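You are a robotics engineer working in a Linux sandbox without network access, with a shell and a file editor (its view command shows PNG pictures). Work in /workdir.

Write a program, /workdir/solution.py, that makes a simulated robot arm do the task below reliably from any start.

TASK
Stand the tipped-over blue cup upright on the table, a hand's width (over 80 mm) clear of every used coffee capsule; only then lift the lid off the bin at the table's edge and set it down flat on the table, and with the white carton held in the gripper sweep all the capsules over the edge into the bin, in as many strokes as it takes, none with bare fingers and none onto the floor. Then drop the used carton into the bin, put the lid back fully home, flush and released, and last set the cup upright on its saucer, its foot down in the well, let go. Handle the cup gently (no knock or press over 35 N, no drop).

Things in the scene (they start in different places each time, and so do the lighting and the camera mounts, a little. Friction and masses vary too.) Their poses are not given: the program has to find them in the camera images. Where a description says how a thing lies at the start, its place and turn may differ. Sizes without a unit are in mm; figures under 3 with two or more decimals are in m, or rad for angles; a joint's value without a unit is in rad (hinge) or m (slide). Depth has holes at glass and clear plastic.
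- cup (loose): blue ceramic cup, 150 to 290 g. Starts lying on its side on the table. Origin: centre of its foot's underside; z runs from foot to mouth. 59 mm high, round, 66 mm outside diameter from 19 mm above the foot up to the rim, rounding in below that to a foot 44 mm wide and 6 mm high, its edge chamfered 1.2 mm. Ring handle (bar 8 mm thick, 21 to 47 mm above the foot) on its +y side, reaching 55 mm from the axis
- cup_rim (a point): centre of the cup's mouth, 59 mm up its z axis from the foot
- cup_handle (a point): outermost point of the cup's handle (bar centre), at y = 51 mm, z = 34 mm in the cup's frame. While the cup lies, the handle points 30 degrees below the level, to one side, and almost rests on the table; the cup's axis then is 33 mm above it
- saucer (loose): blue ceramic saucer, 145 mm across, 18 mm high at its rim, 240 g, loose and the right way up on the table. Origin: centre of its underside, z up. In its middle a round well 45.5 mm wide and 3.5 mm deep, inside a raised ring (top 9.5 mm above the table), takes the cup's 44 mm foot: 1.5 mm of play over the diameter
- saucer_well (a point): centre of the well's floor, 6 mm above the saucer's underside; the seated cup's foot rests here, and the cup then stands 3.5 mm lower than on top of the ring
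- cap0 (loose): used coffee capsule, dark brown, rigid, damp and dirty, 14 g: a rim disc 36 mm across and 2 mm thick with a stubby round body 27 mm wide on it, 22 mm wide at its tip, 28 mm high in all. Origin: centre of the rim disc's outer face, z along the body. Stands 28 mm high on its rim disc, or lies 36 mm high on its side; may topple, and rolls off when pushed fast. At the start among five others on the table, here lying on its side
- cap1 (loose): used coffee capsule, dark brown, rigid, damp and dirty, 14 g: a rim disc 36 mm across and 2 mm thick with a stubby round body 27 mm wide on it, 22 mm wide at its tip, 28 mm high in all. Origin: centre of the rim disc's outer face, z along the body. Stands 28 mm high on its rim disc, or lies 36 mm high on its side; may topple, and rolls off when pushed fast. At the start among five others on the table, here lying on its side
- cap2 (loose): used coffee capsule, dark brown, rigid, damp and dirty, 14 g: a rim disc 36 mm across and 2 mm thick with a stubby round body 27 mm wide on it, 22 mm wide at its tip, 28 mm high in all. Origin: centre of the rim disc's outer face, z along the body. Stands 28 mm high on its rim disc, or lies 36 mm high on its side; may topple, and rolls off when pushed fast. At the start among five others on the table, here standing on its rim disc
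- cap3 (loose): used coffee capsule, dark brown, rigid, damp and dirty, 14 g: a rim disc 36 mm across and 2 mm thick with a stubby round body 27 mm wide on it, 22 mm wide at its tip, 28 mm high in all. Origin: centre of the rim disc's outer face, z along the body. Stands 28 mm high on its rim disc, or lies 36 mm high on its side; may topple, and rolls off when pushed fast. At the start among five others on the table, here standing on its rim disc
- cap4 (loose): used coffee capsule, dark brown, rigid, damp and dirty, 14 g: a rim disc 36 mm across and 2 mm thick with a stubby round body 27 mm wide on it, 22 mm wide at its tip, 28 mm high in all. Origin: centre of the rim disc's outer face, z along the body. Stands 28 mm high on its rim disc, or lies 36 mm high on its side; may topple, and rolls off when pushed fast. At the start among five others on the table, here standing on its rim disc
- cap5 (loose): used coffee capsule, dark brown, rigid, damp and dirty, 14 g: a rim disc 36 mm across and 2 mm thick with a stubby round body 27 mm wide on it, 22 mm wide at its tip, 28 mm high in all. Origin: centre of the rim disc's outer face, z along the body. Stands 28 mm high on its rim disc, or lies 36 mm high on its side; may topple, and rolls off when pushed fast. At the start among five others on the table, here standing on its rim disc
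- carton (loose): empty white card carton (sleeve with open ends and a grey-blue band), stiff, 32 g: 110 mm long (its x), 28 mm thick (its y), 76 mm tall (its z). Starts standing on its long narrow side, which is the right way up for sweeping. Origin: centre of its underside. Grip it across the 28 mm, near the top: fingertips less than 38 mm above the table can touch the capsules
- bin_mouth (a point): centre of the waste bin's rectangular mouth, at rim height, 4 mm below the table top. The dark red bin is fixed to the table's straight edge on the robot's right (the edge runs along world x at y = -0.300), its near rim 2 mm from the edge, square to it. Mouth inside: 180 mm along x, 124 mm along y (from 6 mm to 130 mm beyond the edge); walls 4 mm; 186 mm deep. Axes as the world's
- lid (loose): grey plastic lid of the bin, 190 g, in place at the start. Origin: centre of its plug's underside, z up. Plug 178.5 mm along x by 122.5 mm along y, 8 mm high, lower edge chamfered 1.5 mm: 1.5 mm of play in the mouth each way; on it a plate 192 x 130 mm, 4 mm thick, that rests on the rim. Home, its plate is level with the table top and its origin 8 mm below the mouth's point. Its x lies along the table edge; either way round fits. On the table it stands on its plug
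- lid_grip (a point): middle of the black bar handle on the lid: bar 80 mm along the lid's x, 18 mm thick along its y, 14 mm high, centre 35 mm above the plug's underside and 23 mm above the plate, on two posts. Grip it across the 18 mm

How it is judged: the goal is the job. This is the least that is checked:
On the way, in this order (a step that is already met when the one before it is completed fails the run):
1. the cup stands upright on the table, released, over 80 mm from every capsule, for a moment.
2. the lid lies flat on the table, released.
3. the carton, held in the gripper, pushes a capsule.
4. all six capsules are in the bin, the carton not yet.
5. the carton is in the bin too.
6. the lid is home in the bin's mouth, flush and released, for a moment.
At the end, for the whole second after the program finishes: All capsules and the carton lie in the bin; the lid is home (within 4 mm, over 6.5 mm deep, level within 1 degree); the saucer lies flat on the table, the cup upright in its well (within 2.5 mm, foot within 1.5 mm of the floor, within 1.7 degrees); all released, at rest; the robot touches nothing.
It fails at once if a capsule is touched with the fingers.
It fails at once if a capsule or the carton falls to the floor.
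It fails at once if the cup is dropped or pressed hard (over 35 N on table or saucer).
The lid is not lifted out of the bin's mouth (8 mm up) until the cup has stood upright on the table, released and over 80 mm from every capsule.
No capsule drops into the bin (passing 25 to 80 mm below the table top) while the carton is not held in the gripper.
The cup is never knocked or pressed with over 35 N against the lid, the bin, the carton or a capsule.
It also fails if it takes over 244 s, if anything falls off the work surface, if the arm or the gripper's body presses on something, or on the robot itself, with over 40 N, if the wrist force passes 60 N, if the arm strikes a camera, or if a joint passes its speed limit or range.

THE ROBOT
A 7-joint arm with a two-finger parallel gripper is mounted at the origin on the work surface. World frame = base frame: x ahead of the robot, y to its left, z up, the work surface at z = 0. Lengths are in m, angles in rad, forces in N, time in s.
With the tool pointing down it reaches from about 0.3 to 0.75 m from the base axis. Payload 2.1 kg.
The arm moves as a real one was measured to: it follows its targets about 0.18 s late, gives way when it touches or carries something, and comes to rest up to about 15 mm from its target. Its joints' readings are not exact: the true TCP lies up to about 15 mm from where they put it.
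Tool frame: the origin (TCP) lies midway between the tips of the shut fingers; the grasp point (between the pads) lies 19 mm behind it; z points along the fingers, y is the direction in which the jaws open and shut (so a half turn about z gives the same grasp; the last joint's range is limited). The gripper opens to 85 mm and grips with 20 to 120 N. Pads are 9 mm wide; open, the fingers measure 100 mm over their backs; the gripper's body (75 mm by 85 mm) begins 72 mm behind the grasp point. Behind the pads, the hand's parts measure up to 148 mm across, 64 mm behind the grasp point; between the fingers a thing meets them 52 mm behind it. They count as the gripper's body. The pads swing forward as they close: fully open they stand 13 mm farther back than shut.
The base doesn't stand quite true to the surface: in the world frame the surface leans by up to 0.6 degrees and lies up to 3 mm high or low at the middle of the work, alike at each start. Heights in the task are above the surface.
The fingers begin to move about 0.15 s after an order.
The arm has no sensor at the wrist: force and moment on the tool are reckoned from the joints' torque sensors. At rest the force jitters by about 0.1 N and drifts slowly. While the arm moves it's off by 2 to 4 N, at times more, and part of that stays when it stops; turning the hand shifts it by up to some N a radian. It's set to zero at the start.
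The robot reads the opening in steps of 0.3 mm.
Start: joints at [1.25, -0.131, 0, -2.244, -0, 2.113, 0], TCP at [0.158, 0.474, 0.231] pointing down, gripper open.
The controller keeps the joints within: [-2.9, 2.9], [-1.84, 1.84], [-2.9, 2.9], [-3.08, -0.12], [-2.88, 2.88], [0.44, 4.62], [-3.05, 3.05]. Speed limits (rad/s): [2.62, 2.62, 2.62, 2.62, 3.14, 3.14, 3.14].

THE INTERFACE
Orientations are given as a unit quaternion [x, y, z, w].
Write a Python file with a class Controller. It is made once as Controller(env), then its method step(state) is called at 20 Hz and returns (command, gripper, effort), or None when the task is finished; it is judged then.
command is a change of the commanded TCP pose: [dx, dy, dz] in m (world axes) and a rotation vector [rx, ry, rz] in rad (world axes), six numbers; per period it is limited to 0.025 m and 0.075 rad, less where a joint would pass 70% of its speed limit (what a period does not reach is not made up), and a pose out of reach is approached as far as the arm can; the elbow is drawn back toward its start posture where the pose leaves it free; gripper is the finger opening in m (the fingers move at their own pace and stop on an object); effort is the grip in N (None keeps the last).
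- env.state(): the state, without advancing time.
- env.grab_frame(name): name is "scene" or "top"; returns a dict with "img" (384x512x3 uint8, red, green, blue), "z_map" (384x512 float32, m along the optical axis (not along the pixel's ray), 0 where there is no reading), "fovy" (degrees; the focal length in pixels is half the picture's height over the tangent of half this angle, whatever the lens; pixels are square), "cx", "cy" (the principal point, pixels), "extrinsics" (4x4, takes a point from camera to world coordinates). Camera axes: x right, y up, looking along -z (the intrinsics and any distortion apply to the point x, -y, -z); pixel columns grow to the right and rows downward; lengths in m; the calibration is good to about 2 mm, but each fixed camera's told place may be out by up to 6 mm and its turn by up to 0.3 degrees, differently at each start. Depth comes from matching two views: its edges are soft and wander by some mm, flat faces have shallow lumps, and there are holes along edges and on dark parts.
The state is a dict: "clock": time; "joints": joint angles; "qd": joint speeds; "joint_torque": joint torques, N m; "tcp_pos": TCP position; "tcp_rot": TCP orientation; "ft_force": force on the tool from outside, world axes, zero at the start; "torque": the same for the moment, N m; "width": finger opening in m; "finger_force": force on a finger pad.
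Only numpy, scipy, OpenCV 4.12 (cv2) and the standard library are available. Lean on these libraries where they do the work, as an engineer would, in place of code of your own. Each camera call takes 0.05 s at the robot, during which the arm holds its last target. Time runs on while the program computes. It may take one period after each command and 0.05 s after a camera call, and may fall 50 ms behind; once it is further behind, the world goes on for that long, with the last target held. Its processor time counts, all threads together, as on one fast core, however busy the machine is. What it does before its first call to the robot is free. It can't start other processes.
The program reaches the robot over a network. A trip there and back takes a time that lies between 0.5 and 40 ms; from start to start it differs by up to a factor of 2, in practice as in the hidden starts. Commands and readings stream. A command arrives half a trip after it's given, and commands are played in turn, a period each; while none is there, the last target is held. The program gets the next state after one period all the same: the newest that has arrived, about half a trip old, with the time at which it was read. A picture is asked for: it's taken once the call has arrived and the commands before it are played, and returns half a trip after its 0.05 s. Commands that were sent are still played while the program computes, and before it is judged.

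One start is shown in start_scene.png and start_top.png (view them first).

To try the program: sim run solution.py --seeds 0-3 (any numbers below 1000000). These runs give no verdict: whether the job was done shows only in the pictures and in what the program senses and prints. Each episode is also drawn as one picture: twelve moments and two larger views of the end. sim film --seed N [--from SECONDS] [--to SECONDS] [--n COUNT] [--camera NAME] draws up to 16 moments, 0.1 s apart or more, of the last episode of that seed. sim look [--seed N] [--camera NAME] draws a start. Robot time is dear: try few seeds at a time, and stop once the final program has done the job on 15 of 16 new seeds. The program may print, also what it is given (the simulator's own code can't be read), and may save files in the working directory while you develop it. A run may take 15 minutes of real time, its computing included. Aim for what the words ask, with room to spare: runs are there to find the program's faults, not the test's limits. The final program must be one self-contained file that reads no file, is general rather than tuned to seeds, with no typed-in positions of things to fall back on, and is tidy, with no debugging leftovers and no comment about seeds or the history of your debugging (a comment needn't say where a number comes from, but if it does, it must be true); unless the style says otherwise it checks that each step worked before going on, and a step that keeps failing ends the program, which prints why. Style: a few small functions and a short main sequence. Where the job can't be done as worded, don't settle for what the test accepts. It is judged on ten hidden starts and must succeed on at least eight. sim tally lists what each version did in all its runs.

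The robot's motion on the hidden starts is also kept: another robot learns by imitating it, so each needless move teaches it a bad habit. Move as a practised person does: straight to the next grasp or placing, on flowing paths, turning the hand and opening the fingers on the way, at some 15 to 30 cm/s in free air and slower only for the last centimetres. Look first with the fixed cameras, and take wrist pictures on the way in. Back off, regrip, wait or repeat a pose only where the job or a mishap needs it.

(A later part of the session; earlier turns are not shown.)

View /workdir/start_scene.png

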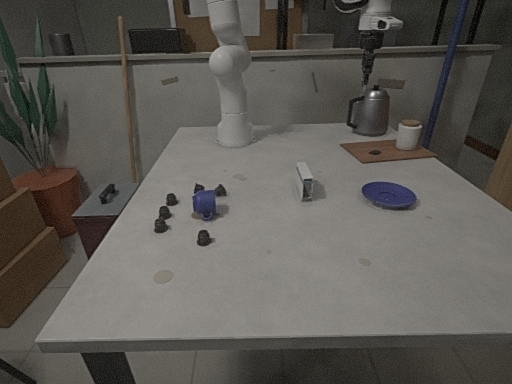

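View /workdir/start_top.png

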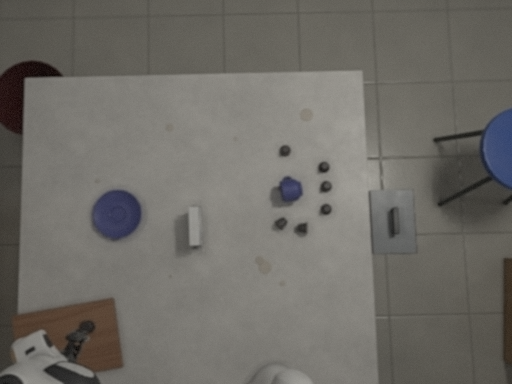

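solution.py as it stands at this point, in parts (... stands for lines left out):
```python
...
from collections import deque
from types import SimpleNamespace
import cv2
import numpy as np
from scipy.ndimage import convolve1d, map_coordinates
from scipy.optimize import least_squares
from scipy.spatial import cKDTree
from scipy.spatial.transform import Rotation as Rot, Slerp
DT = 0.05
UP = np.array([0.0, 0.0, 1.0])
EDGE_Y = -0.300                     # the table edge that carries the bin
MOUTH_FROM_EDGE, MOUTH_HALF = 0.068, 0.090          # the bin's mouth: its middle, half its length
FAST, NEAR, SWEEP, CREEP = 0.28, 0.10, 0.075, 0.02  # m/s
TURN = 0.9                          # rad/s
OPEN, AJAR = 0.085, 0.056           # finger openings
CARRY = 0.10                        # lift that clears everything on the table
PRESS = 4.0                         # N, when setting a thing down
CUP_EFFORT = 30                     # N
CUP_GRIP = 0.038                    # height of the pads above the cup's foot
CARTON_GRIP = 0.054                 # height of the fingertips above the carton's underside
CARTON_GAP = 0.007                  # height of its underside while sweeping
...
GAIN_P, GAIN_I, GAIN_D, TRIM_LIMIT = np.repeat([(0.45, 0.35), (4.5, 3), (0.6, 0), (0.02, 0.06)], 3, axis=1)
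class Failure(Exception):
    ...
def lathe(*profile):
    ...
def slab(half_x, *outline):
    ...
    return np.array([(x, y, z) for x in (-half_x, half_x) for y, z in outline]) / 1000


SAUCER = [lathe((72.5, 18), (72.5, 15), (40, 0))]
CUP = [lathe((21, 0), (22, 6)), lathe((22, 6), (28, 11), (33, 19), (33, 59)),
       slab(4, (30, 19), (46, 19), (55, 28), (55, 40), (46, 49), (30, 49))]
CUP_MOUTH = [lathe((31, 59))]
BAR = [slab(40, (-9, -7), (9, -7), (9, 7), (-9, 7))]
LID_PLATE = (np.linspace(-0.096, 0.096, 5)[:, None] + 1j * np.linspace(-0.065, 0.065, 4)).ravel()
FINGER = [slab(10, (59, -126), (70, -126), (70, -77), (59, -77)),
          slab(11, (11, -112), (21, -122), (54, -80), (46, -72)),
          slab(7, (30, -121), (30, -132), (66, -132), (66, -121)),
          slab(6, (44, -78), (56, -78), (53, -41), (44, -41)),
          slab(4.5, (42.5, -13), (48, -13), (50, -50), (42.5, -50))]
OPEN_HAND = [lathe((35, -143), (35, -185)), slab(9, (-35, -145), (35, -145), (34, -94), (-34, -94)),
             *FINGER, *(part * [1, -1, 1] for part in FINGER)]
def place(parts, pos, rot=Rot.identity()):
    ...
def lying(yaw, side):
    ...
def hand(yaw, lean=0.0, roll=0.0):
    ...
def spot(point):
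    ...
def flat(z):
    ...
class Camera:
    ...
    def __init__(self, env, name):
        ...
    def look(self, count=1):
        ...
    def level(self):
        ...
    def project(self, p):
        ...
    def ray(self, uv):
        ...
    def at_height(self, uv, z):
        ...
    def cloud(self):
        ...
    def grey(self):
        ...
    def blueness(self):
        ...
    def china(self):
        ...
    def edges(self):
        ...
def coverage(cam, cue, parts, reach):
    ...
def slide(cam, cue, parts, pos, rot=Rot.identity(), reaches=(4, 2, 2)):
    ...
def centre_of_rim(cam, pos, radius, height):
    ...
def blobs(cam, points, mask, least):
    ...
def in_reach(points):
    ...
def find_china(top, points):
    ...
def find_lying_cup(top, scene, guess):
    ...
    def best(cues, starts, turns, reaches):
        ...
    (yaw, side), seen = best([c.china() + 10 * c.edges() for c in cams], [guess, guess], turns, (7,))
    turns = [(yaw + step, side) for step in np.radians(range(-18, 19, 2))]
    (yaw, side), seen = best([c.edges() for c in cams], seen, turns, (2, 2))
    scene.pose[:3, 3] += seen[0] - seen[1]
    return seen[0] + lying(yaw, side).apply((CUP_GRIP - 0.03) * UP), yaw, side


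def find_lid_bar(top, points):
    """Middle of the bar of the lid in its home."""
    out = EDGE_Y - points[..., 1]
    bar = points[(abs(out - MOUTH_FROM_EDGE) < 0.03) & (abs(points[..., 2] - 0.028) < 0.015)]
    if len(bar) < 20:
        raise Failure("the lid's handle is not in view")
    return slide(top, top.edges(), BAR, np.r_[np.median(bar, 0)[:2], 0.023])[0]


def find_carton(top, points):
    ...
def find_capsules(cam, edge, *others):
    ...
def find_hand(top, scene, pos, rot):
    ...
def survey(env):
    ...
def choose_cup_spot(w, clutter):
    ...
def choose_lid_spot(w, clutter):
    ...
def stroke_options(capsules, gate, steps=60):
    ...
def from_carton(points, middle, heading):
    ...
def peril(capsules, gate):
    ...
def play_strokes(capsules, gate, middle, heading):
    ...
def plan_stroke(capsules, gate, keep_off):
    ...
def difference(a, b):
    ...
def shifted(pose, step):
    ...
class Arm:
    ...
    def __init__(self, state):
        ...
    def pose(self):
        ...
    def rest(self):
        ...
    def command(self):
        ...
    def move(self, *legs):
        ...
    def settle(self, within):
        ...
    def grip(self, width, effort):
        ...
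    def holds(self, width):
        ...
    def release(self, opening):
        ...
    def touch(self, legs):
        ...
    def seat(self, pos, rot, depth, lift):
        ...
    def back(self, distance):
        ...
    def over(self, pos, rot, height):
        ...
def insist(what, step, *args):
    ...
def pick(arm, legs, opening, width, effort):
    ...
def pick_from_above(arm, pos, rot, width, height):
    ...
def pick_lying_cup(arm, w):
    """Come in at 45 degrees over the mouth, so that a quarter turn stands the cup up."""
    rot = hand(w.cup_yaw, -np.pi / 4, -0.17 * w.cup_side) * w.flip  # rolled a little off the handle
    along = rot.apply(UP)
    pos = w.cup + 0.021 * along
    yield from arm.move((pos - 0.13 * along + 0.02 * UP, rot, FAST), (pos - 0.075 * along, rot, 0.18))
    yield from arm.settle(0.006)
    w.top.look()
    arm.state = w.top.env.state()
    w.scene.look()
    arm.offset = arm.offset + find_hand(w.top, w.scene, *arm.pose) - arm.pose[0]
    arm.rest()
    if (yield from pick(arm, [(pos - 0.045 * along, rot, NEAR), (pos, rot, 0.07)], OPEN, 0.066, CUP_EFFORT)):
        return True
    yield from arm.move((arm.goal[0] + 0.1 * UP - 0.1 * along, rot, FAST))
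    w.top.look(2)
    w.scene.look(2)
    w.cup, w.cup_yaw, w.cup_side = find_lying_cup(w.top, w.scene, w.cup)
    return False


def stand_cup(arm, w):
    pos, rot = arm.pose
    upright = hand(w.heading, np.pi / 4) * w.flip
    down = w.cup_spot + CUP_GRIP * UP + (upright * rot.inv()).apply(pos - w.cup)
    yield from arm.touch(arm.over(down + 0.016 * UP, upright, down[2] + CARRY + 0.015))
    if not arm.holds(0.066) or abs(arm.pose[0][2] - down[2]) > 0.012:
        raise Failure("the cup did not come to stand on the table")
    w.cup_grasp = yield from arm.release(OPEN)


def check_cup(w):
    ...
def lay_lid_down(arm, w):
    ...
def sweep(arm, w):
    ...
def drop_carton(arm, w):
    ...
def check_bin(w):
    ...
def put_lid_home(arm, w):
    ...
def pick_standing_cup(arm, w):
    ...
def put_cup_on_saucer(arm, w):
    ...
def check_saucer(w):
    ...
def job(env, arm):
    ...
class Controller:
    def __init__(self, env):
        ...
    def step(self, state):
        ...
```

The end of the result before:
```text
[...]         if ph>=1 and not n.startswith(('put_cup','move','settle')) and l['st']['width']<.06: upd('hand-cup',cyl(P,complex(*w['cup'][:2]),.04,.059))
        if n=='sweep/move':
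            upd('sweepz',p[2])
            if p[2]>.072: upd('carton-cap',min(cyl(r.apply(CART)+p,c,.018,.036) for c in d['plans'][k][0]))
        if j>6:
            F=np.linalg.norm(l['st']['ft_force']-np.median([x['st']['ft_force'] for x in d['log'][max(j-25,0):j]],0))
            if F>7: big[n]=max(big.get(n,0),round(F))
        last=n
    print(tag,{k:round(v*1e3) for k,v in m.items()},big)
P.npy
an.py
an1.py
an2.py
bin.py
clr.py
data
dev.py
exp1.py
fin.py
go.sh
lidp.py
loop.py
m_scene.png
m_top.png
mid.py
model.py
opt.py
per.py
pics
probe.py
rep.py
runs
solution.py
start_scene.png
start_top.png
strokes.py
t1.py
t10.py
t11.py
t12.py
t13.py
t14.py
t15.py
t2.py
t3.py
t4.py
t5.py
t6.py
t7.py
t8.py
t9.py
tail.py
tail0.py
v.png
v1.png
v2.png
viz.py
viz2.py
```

```bash
cd /workdir; sed -n 282,434p solution.py; cat rep.py; cat loop.py | head -60; cat model.py | head -60
```

```text


def survey(env):
    """Find everything, and choose where the cup and the lid will wait."""
    top, scene = Camera(env, "top"), Camera(env, "scene")
    w, points = SimpleNamespace(top=top, scene=scene), top.cloud()
    w.saucer, cup = find_china(top, points)
    w.cup, w.cup_yaw, w.cup_side = find_lying_cup(top, scene, cup)
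    w.flip = Rot.from_euler("z", np.pi * (np.cos(w.cup_yaw - 0.3) < -0.6))  # keeps the last joint in range
    w.bar = find_lid_bar(top, points)
    w.gate = complex(w.bar[0], w.bar[1] + MOUTH_FROM_EDGE)  # middle of the table edge along the bin
    w.carton, w.carton_yaw = find_carton(top, points)
    w.capsules = find_capsules(top, w.gate.imag, (cup, 0.058), (w.saucer, 0.085), (w.carton, (0.068, 0.05)))
    if not len(w.capsules):
        raise Failure("no capsule is in view")
    uneven = abs(cv2.medianBlur(points[..., 2].astype(np.float32), 5)) > 0.010
    clutter = top.at_height(np.argwhere(uneven[::2, ::2])[:, ::-1] * 2, 0.0)
    clutter = clutter[np.linalg.norm(clutter, axis=1) < 1.0]
    w.cup_spot, w.heading = choose_cup_spot(w, cKDTree(clutter))
    w.lid_spot = choose_lid_spot(w, cKDTree(clutter))
    return w


# ---------------------------------------------------------------- planning

def choose_cup_spot(w, clutter):
    """The nearest free place beside the saucer, and the way the hand leans there."""
    spots = spot(w.saucer) + np.outer([0.14, 0.17], np.exp(1j * np.radians(range(0, 360, 10)))).ravel()
    heading = np.angle(spots) + np.copysign(0.87, np.sin(w.cup_yaw))
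    from_carton = np.minimum(*(abs(s - spot(w.carton)) for s in (spots, spots - 0.07 * np.exp(1j * heading))))
    free = ((clutter.query(flat(spots))[0] > 0.06) & (from_carton > 0.15) & (abs(abs(spots) - 0.6) < 0.14)
            & (abs(spots[:, None] - w.capsules).min(1) > 0.17))
    if not free.any():
        raise Failure("there is no free place for the cup")
    k = np.where(free, abs(spots - spot(w.cup)) + 3 * abs(spots - spot(w.saucer)), np.inf).argmin()
    return flat(spots[k]), heading[k]


def choose_lid_spot(w, clutter):
    """The free place nearest the bin that leaves room to sweep and to grip the cup."""
    spots = (np.arange(0.2, 0.75, 0.01)[:, None] + 1j * np.arange(EDGE_Y, 0.5, 0.01)).ravel()
    spots = spots[(abs(spots) > 0.325) & (abs(spots) < 0.71)]
    busy = cKDTree(np.vstack([flat(np.linspace(w.capsules, w.gate, 12).ravel()), w.cup_spot]))
    for tree, room in ((busy, 0.085), (clutter, 0.028)):
        gaps = tree.query(flat(spots[:, None] + LID_PLATE), distance_upper_bound=room)[0]
        spots = spots[np.isinf(gaps).all(1)]
    if not len(spots):
        raise Failure("there is no free place for the lid")
    return flat(spots[abs(spots - w.gate).argmin()])


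def stroke_options(capsules, gate, steps=60):
    """Curves from behind each capsule to past the edge: the carton's middle and heading along each."""
    t = np.linspace(0, 1, steps)[:, None]
    c, aside, bend, lane = (a.ravel() for a in np.meshgrid(
        capsules, [-0.03, -0.015, 0, 0.015, 0.03], [0.02, 0.06, 0.10, 0.16, 0.24], [-0.02, 0, 0.02]))
    end, knee = gate + lane - 0.05j, gate + lane + 1j * bend
    ahead = (knee - c) / abs(knee - c)
    start = c + ahead * (1j * aside - 0.022)
    heading = (1 - t) * (knee - start) + t * (end - knee)
    heading /= abs(heading)
    curve = (1 - t) ** 2 * start + 2 * t * (1 - t) * knee + t ** 2 * end
    usable = (heading.imag < 0.5).all(0) & (abs(np.angle(heading[1:] / heading[:-1])).max(0) < 0.08)
    return (curve - 0.029 * heading)[:, usable], heading[:, usable]


def from_carton(points, middle, heading):
    """Points in the carton's own axes, and their offsets from its outline (110 x 28 mm)."""
    local = (points - middle[..., None]) / heading[..., None]
    return local, local - np.clip(local.real, -0.014, 0.014) - 1j * np.clip(local.imag, -0.055, 0.055)


def peril(capsules, gate):
    """How far each capsule is inside the 60 mm strip along the unguarded edge."""
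    c = capsules - gate
    return np.maximum(0.06 - np.hypot(c.imag, np.maximum(MOUTH_HALF - abs(c.real), 0)), 0)


def play_strokes(capsules, gate, middle, heading):
    """Slide the capsules as discs ahead of each stroke; returns what is left and a penalty for risk."""
    c = np.tile(capsules, (middle.shape[1], 1))
    left, worst, astray = np.ones(c.shape, bool), peril(c, gate), np.zeros(c.shape)
    for m, h in zip(middle, heading):
        local, off = from_carton(c, m, h)
        push = np.maximum(0.016 - abs(off), 0) * left
        c += push * h[:, None] * np.exp(1j * np.angle(off))
        astray += push * np.maximum(abs(local.imag) - 0.028, 0)  # pushed near an end, it may slip off
        gap = c[:, :, None] - c[:, None, :]
        overlap = np.maximum(0.036 / (abs(gap) + 1e-9) - 1, 0) * left[:, :, None] * left[:, None, :]
        c += 0.5 * (overlap * gap).sum(2)
        worst = np.maximum(worst, peril(c, gate))
        left &= c.imag > gate.imag
    jostled = left * np.minimum(abs(c - capsules) / 0.03, 1)
    return c, left, (70 * (worst - peril(capsules, gate)) + 150 * astray + jostled).sum(1)


def plan_stroke(capsules, gate, keep_off):
    """The short, straight and safe stroke that leaves the least to do."""
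    middle, heading = stroke_options(capsules, gate)
    room = abs(from_carton(capsules, middle[0], heading[0])[1]).min(1)
    usable = (room > 0.028) & (abs(from_carton(keep_off, middle[::6], heading[::6])[1]).min((0, 2)) > 0.02)
    if not usable.any():
        raise Failure("the carton cannot get behind any capsule")
    middle, heading, room = middle[:, usable], heading[:, usable], room[usable]
    ends, left, risk = play_strokes(capsules, gate, middle, heading)
    cost = risk + (left * (1 + 3 * abs(ends - gate))).sum(1) + 60 * np.maximum(0.036 - room, 0)
    tips = np.concatenate([middle + heading * (0.029 + side) for side in (0.06j, -0.06j)])
    cost += 25 * peril(tips, gate).max(0)
    cost += abs(np.diff(middle, axis=0)).sum(0) + 0.6 * np.angle(1j * heading[0]) ** 2
    return middle[:, cost.argmin()], heading[:, cost.argmin()]


# ---------------------------------------------------------------- moving

def difference(a, b):
    """Pose a less pose b, as six numbers."""
    return np.r_[a[0] - b[0], (a[1] * b[1].inv()).as_rotvec()]


def shifted(pose, step):
    return pose[0] + step[:3], Rot.from_rotvec(step[3:]) * pose[1]


class Arm:
    """Leads the soft, late arm along a goal, trimming away friction and sag."""

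    def __init__(self, state):
        self.state, self.offset = state, np.zeros(3)  # offset: true TCP less reported TCP
        self.sent, self.trim = self.pose, np.zeros(6)
        self.opening, self.effort, self.grasped = OPEN, None, None
        self.rest()

    @property
    def pose(self):
        return self.state["tcp_pos"] + self.offset, Rot.from_quat(self.state["tcp_rot"])

    def rest(self):
        """Make the present pose the goal, which lets go of any strain."""
        self.goal = self.expected = self.pose
        self.recent = deque([self.goal] * 3, maxlen=3)
        self.speed, self.error, self.trimmed = np.zeros(6), np.zeros(6), np.ones(6)
        self.give = 0.0  # rate at which the trim fades, so that it does not lean on things

    def command(self):
        """The goal plus a PID term on the gap to a frictionless, unloaded model of the arm."""
        self.speed += DT * (42 * difference(self.recent[0], self.expected) - 8 * self.speed)
        self.expected = shifted(self.expected, DT * self.speed)
        self.recent.append(self.goal)
        error = difference(self.expected, self.pose) * self.trimmed
        change, self.error = (error - self.error) * self.trimmed, error
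        calm = 1 / (1 + (np.linalg.norm(self.speed[:3]) / 0.055) ** 2)  # lag at speed is not worth trimming
        self.trim += DT * (calm * GAIN_I * error - (1.6 * (1 - calm) + self.give) * self.trim)
        self.trim = np.clip(self.trim, -TRIM_LIMIT, TRIM_LIMIT)
import pickle,numpy as np,cv2,solution as S
from solution import *
np.set_printoptions(precision=1,suppress=True,linewidth=200)
def load(tag): return pickle.load(open(f'runs/{tag}.pkl','rb'))
def cam(d,i):
    n,st,f=d['frames'][i];c=Camera.__new__(Camera);c.__dict__.update(d['cams'][n]);c.name=n;c.img=f['img'].astype(np.float32);c.depth=f['z_map'];c.st=st
    f0=[x[2] for x in d['frames'] if x[0]==n][:3];c.first_grey=np.mean([g['img'] for g in f0],0,dtype=np.float32)@(1/(3*c.white));return c
def draw(cam,partsl,c,H=32,S=6):
    c=cam.project(c).astype(int)
    im=cv2.resize(cam.img[c[1]-H:c[1]+H,c[0]-H:c[0]+H,::-1],None,fx=S,fy=S,interpolation=cv2.INTER_CUBIC);im=cv2.convertScaleAbs(im,alpha=1.7)
    for p in partsl: cv2.polylines(im,[cv2.convexHull(np.rint(((cam.project(p)-c+H+.5)*S-.5)*16).astype(np.int32))],True,(0,255,255),1,cv2.LINE_AA,4)
    return im
import sys,numpy as np,model as m,solution as S
from solution import *
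from multiprocessing import Pool
P=np.load('P.npy')
class A(Arm):
    def command(self):
        ki,kp,kd,kir,kpr,kn,e0,w2,dmp,v0,leak=self.G;lp=0
        self.speed += DT * (w2 * difference(self.recent[0], self.expected) - dmp * self.speed)
        self.expected = shifted(self.expected, DT * self.speed)
        self.recent.append(self.goal)
        error = difference(self.expected, self.pose) * self.trimmed
        change, self.error = (error - self.error) * self.trimmed, error
        limit = np.repeat([0.02, 0.06], 3)
        calm=1/(1+(np.linalg.norm(self.speed[:3])/v0)**2)
        self.trim = np.clip(self.trim*(1-DT*leak*(1-calm)) + calm*DT *(np.repeat([ki,kir],3)* error+np.repeat([kn,kn*lp],3)*np.tanh(error/np.repeat([e0,e0*3],3))), -limit, limit)
        pos, rot = shifted(self.goal, self.trim + np.repeat([kp,kpr], 3) * error + np.repeat([kd, 0], 3) * change)
        step = difference((pos - self.offset, rot), self.sent)
        step /= max(1, np.linalg.norm(step[:3]) / 0.024, np.linalg.norm(step[3:]) / 0.072)
        self.sent = shifted(self.sent, step)
        return step, self.opening, self.effort
def script(a,out):
    V=np.array
    def pick(p,r,legs):
        yield from a.move(*legs);n=0
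        for _ in a.settle(.002): n+=1;yield
        out['settle'].append(n*.05);a.trimmed=np.zeros(6)
        for _ in range(10): yield
        a.rest();a.load=2.
    def put(p,r,h,up):
        legs=a.over(p+up*UP,r,h,.05)
        for _ in a.move(*legs,(p-.02*UP,r,CREEP)):
            yield
            if a.goal[0][2]<p[2]+.015 and a.pose[0][2]<p[2]+.006 and np.linalg.norm(a.goal[0][:2]-p[:2])<.001: break
        out['xy'].append(np.linalg.norm((a.pose[0]-p)[:2])*1e3);out['rot'].append(np.degrees(np.linalg.norm(a.error[3:])));a.rest();a.load=0;a.trim[2]=0
        for _ in range(6): yield
    def above(p,r,h): 
        b=a.back(.05);return [b,(np.r_[b[0][:2],h],b[1],FAST),(np.r_[p[:2],h],r,FAST),(p+.025*UP,r,.18),(p,r,.07)]
    lid,spot,cup,sau=V([.5,-.368,.011]),V([.27,-.2,.023]),V([.55,.32,.024]),V([.46,.43,.03]);up=hand(1.4,.785)
    yield from pick(lid,hand(0),above(lid,hand(0),.12))
    yield from put(spot,hand(0),.12,.016)
    yield from pick(spot+[.37,.24,0],hand(0),above(spot+[.37,.24,0],hand(0),.1))
    yield from put(lid,hand(0),.11,.026)
    al=up.apply(UP);b=a.back(.05)
    yield from pick(cup,up,[b,(b[0]+.05*UP,b[1],FAST),(cup-.11*al+.02*UP,up,FAST),(cup-.05*al,up,.15),(cup,up,.07)])
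    yield from put(sau,up,.075,.024)
    yield from pick(spot,hand(0),above(spot,hand(0),.1))
    yield from put(lid,hand(0),.11,.026)
def run(arg):
    G,dl=arg
    p=m.unpack(P[None]);q=np.array([[1.25,-.129,0,-2.244,0,2.113,0]]);v=q*0;q0=q[0].copy()
    def st():
        F=m.frames(q[0]);return dict(tcp_pos=m.tcp(F),tcp_rot=Rot.from_matrix(F[6,:3,:3]).as_quat(),qd=v[0],ft_force=np.zeros(3)),F
    a=A(st()[0]) if G else Arm(st()[0]);a.G=G;a.load=0;out=dict(settle=[],xy=[],rot=[]);qd=[q0]*4;X=[];E=[];C=[]
    for _ in script(a,out):
        a.command();F=m.frames(qd[-1]);J=m.jac(F,m.tcp(F));N=np.eye(7)-np.linalg.pinv(J)@J
        qd.append(m.ik(qd[-1]+.03*N@(q0-qd[-1]),*a.sent,2));s=3+(np.arange(4)+1)/4-dl/.05;k=np.floor(s).astype(int);al=(s-k)[:,None];Q=np.array(qd[-5:]);F=m.frames(q[0])
        q,v=m.advance(q,v,(Q[k]*(1-al)+Q[k+1]*al)[None],m.mass(F),m.jac(F,m.tcp(F,.107)),p,load=-a.load*m.jac(F,m.tcp(F))[2])
        a.state=st()[0];X.append(a.pose[0]);E.append(a.error*(1 if np.linalg.norm(a.speed[:3])<.09 else .3));C.append(a.sent[0])
    return out,np.array(X),np.array(E),np.array(C)
if __name__=='__main__':
import numpy as np,pickle,glob
from scipy.spatial.transform import Rotation as R
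DH=[(0,.333,0),(0,0,-1),(0,.316,1),(.0825,0,1),(-.0825,.384,-1),(0,0,1),(.088,0,1)]
MASS=[4.97,.647,3.23,3.59,1.23,1.67,.74]
COM=[(.004,.002,-.048),(-.003,-.029,.003),(.0275,.039,-.0665),(-.053,.104,.027),(-.012,.041,-.038),(.06,-.014,-.01),(.01,-.004,.062)]
INE=[(.03,.03,.009),(.008,.028,.026),(.037,.036,.011),(.026,.02,.028),(.036,.029,.009),(.002,.004,.005),(.0125,.01,.005)]
def frames(q):
    T=np.eye(4);o=[]
    for (a,d,al),th in zip(DH,q):
        al*=np.pi/2;c,s,ca,sa=np.cos(th),np.sin(th),np.cos(al),np.sin(al)
        T=T@np.array([[c,-s,0,a],[s*ca,c*ca,-sa,-d*sa],[s*sa,c*sa,ca,d*ca],[0,0,0,1]]);o.append(T)
    return np.array(o)
def jac(F,p,n=7):
    Z=F[:,:3,2];J=np.vstack([np.cross(Z,p-F[:,:3,3]).T,Z.T]);J[:,n:]=0;return J
def tcp(F,l=.298): return F[6,:3,3]+l*F[6,:3,2]
def mass(F):
    M=np.zeros((7,7))
    for i in range(7):
        J=jac(F,F[i,:3,:3]@COM[i]+F[i,:3,3],i+1);Rm=F[i,:3,:3]
        M+=MASS[i]*J[:3].T@J[:3]+J[3:].T@Rm@np.diag(INE[i])@Rm.T@J[3:]
    J=jac(F,tcp(F,.16));return M+1.0*J[:3].T@J[:3]+.002*J[3:].T@J[3:]
def ik(q,p,r,n=4):
    for _ in range(n):
        F=frames(q);e=np.r_[p-tcp(F),(r*R.from_matrix(F[6,:3,:3]).inv()).as_rotvec()];q=q+np.linalg.pinv(jac(F,tcp(F)))@e
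    return q
def unpack(P):
    P=np.exp(P);return dict(Kq=P[:,0:7],Dq=P[:,7:14],fr=P[:,14:21],arm=P[:,21:23][:,[0,0,0,0,1,1,1]],Kx=P[:,23:25][:,[0,0,0,1,1,1]],Dx=P[:,25:27][:,[0,0,0,1,1,1]],dl=P[:,27])
P0=np.log(np.r_[40,30,50,25,35,25,10,4,6,5,5,3,2,1,[.8]*4,[.3]*3,.2,.07,400,15,37,2,.05])
def advance(q,v,Q,M,J,p,h=.0125,load=0):
    """Q: (B,4,7) targets per substep"""
    I=np.eye(7);K=p['Kq'][:,:,None]*I+np.einsum('ai,ba,aj->bij',J,p['Kx'],J);D=p['Dq'][:,:,None]*I+np.einsum('ai,ba,aj->bij',J,p['Dx'],J)
    Mm=M+p['arm'][:,:,None]*I;A=Mm+h*D+.5*h*h*K;Ai=np.linalg.inv(A);lim=p['fr']*h;f=np.zeros_like(q)
    for k in range(Q.shape[1]):
        b=np.einsum('bij,bj->bi',Mm,v)+h*(np.einsum('bij,bj->bi',K,Q[:,k]-q)+load)
        w=np.einsum('bij,bj->bi',Ai,b+f)
        for it in range(5):
            for j in range(7):
                n=np.clip(f[:,j]-w[:,j]/Ai[:,j,j],-lim[:,j],lim[:,j]);w+=Ai[:,:,j]*(n-f[:,j])[:,None];f[:,j]=n
        v=w;q=q+h*v
    return q,v
if __name__=='__main__':
    np.set_printoptions(precision=3,suppress=True,linewidth=200)
    log,_=pickle.load(open(sorted(glob.glob('data/e1_*'))[0],'rb'));t=np.array([l[0]['clock'] for l in log]);n=np.searchsorted(t,40);log=log[:n];t=t[:n]
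    qm=np.array([l[0]['joints'] for l in log]);Fs=[frames(q) for q in qm];Ms=[mass(F) for F in Fs];Js=[jac(F,tcp(F,.107)) for F in Fs];Jt=np.array([jac(F,tcp(F)) for F in Fs])
    qd=np.array([ik(qm[min(i+5,n-1)],l[1],R.from_quat(l[2])) for i,l in enumerate(log)])
    W=np.array([1,1,1,.25,.25,.25])*1e3
    def sim(P):
        p=unpack(P);B=len(P);q=np.tile(qm[0],(B,1));v=q*0;o=[]
        for i in range(n):
            o.append(q);s=np.clip(i+(np.arange(4)+1)/4-1-p['dl'][:,None]/.05,0,n-1.001);k=s.astype(int);a=(s-k)[...,None]
            q,v=advance(q,v,qd[k]*(1-a)+qd[k+1]*a,Ms[i],Js[i],p)
        e=np.einsum('nai,nbi->bna',Jt,np.array(o)-qm[:,None])*W;e[:,(t>13.9)&(t<15.6)]=0
        return np.c_[e.reshape(B,-1),(P-P0)*4]
    P=P0.copy()
    for it in range(14):
        r=sim(np.vstack([P,P+.03*np.eye(len(P))]));J=(r[1:]-r[0]).T/.03
        C=np.array([P-np.linalg.solve(J.T@J+l*np.eye(len(P)),J.T@r[0]) for l in(1,10,100,1e3,1e4,1e5)]);c=(sim(C)**2).mean(1);P=C[c.argmin()];print(it,np.sqrt((r[0]**2).mean()),np.sqrt(c.min()),flush=True)
    print(unpack(P[None]));np.save('P.npy',P)
```

```bash
cd /workdir; cp solution.py old_v5.py; python3 - <<'E'
s=open('solution.py').read()
def rep(a,b):
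    global s
    assert s.count(a)==1,a
    s=s.replace(a,b)
rep('''BAR = [slab(40, (-9, -7), (9, -7), (9, 7), (-9, 7))]\n''','')
rep('''def find_lid_bar(top, points):''','''def find_lid_bar(points):''')
rep('''find_lid_bar(top, points)''','''find_lid_bar(points)''')
rep('''(abs(out - MOUTH_FROM_EDGE) < 0.03)''','''(abs(out - MOUTH_FROM_EDGE) < 0.04)''')
rep('''    return slide(top, top.edges(), BAR, np.r_[np.median(bar, 0)[:2], 0.023])[0]''','''    return np.r_[bar.mean(0)[:2], 0.023]''')
rep('''def choose_cup_spot(w, clutter):''','''def choose_lean(w):
    """The hand's lean over the lying cup's mouth: 45 degrees, or less if the carton stands in the way."""
    ridge = w.carton + flat(np.linspace(-0.055, 0.055, 12) * np.exp(1j * w.carton_yaw)) + 0.076 * UP
    for lean in np.radians([45, 40, 35, 30]):
        local = hand(w.cup_yaw, -lean).inv().apply(ridge - w.cup)
        if (abs(local[:, :2]) > [0.05, 0.1]).any(1).all():
            break
    return lean


def choose_cup_spot(w, clutter):''')
rep('''    w.cup_spot, w.heading = choose''','''    w.lean = choose_lean(w)
    w.cup_spot, w.heading = choose''')
rep('''"""Come in at 45 degrees over the mouth, so that a quarter turn stands the cup up."""
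    rot = hand(w.cup_yaw, -np.pi / 4,''','''"""Come in aslant over the mouth, so that a quarter turn stands the cup up."""
    rot = hand(w.cup_yaw, -w.lean,''')
rep('''hand(w.heading, np.pi / 4) * w.flip''','''hand(w.heading, np.pi / 2 - w.lean) * w.flip''')
open('solution.py','w').write(s)
E
sed -e '/^    P=w.top.cloud/,$d' t15.py > t16.py; cat >> t16.py <<'E'
    r=hand(w.cup_yaw,-w.lean,-.17*w.cup_side);c=box(r.apply(H)+w.cup+.021*r.apply(UP),w.carton,w.carton_yaw,[.055,.014,.076])
    print(i,np.array(o)*1e3,round(np.degrees(w.lean)),round(c*1e3),w.bar*1e3,w.cup*1e3,w.cup_spot*1e3)
E
python3 t16.py
```

```text
0 [29. 43. 60. 77.] 45 29 [ 519. -356.   23.] [592.  10.  33.] [582. 350.   0.]
1 [118. 126. 137. 149.] 45 118 [ 507. -366.   23.] [544. -92.  33.] [547. 304.   0.]
2 [120. 138. 160. 181.] 45 120 [ 531. -371.   23.] [578. -78.  33.] [583. 366.   0.]
3 [102. 104. 109. 115.] 45 102 [ 551. -367.   23.] [596. -51.  33.] [566. 326.   0.]
4 [78. 83. 91. 99.] 45 78 [ 485. -369.   23.] [554.  27.  33.] [629. 268.   0.]
5 [ 92.  99. 108. 119.] 45 92 [ 489. -367.   23.] [550.  44.  33.] [578. 272.   0.]
6 [54. 59. 68. 79.] 45 54 [ 546. -370.   23.] [600.  18.  33.] [584. 289.   0.]
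7 [ 91.  99. 110. 123.] 45 91 [ 518. -369.   23.] [570. -46.  33.] [536. 395.   0.]
8 [39. 49. 62. 75.] 45 39 [ 480. -369.   23.] [564.  30.  33.] [609. 309.   0.]
9 [ 96. 115. 138. 158.] 45 96 [ 546. -365.   23.] [605. -27.  33.] [470. 406.   0.]
10 [ 98. 115. 137. 153.] 45 98 [ 498. -365.   23.] [597.   4.  33.] [547. 445.   0.]
11 [49. 54. 64. 75.] 45 49 [ 493. -369.   23.] [564. -73.  33.] [592. 294.   0.]
12 [ 4. 14. 25. 36.] 35 18 [ 514. -367.   23.] [550.   7.  33.] [610. 257.   0.]
13 [ 71.  91. 112. 129.] 45 71 [ 554. -370.   23.] [553.  29.  33.] [640. 341.   0.]
14 [111. 125. 139. 152.] 45 111 [ 534. -361.   23.] [567.  33.  33.] [580. 336.   0.]
15 [171. 187. 208. 230.] 45 171 [ 506. -362.   23.] [563. -74.  33.] [573. 240.   0.]
16 [104. 112. 122. 133.] 45 104 [ 546. -374.   23.] [594. -45.  33.] [617. 326.   0.]
17 [ 91. 109. 129. 142.] 45 91 [ 518. -367.   23.] [578. -40.  33.] [648. 297.   0.]
18 [172. 179. 189. 200.] 45 172 [ 479. -364.   23.] [577. -92.  33.] [579. 347.   0.]
19 [ 76.  96. 117. 135.] 45 76 [ 548. -368.   23.] [556.   0.  33.] [307. 357.   0.]
20 [ 68.  87. 106. 123.] 45 68 [ 534. -369.   23.] [579. -42.  33.] [580. 345.   0.]
21 [51. 67. 84. 98.] 45 51 [ 486. -378.   23.] [557. -70.  33.] [590. 308.   0.]
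22 [ 60.  78.  90. 104.] 45 60 [ 474. -375.   23.] [570. -27.  33.] [557. 384.   0.]
23 [ 59.  77.  97. 114.] 45 59 [ 498. -369.   23.] [542. -44.  33.] [608. 296.   0.]
24 [32. 45. 62. 78.] 45 32 [ 539. -370.   23.] [555. -25.  33.] [592. 239.   0.]
25 [33. 44. 57. 69.] 45 33 [ 533. -365.   23.] [556.  31.  33.] [590. 331.   0.]
26 [27. 39. 51. 64.] 45 27 [ 504. -369.   23.] [564.  25.  33.] [520. 360.   0.]
27 [174. 191. 212. 236.] 45 174 [ 529. -366.   23.] [596. -78.  33.] [664. 287.   0.]
28 [18. 26. 38. 52.] 40 23 [ 551. -365.   23.] [570.  12.  33.] [597. 328.   0.]
29 [ 96. 113. 134. 152.] 45 96 [ 531. -371.   23.] [553. -16.  33.] [595. 219.   0.]
30 [ 77.  92. 104. 116.] 45 77 [ 512. -357.   23.] [562.  -8.  33.] [603. 250.   0.]
31 [ 67.  82. 100. 115.] 45 67 [ 522. -361.   23.] [559. -32.  33.] [587. 240.   0.]
32 [43. 60. 77. 94.] 45 43 [ 477. -362.   23.] [574.  -4.  33.] [620. 291.   0.]
33 [104. 124. 147. 167.] 45 104 [ 530. -363.   23.] [552. -57.  33.] [624. 330.   0.]
34 [112. 127. 147. 165.] 45 112 [ 548. -369.   23.] [600. -40.  33.] [600. 227.   0.]
35 [ 2. 11. 21. 32.] 30 21 [ 482. -359.   23.] [553.   8.  33.] [659. 304.   0.]
```

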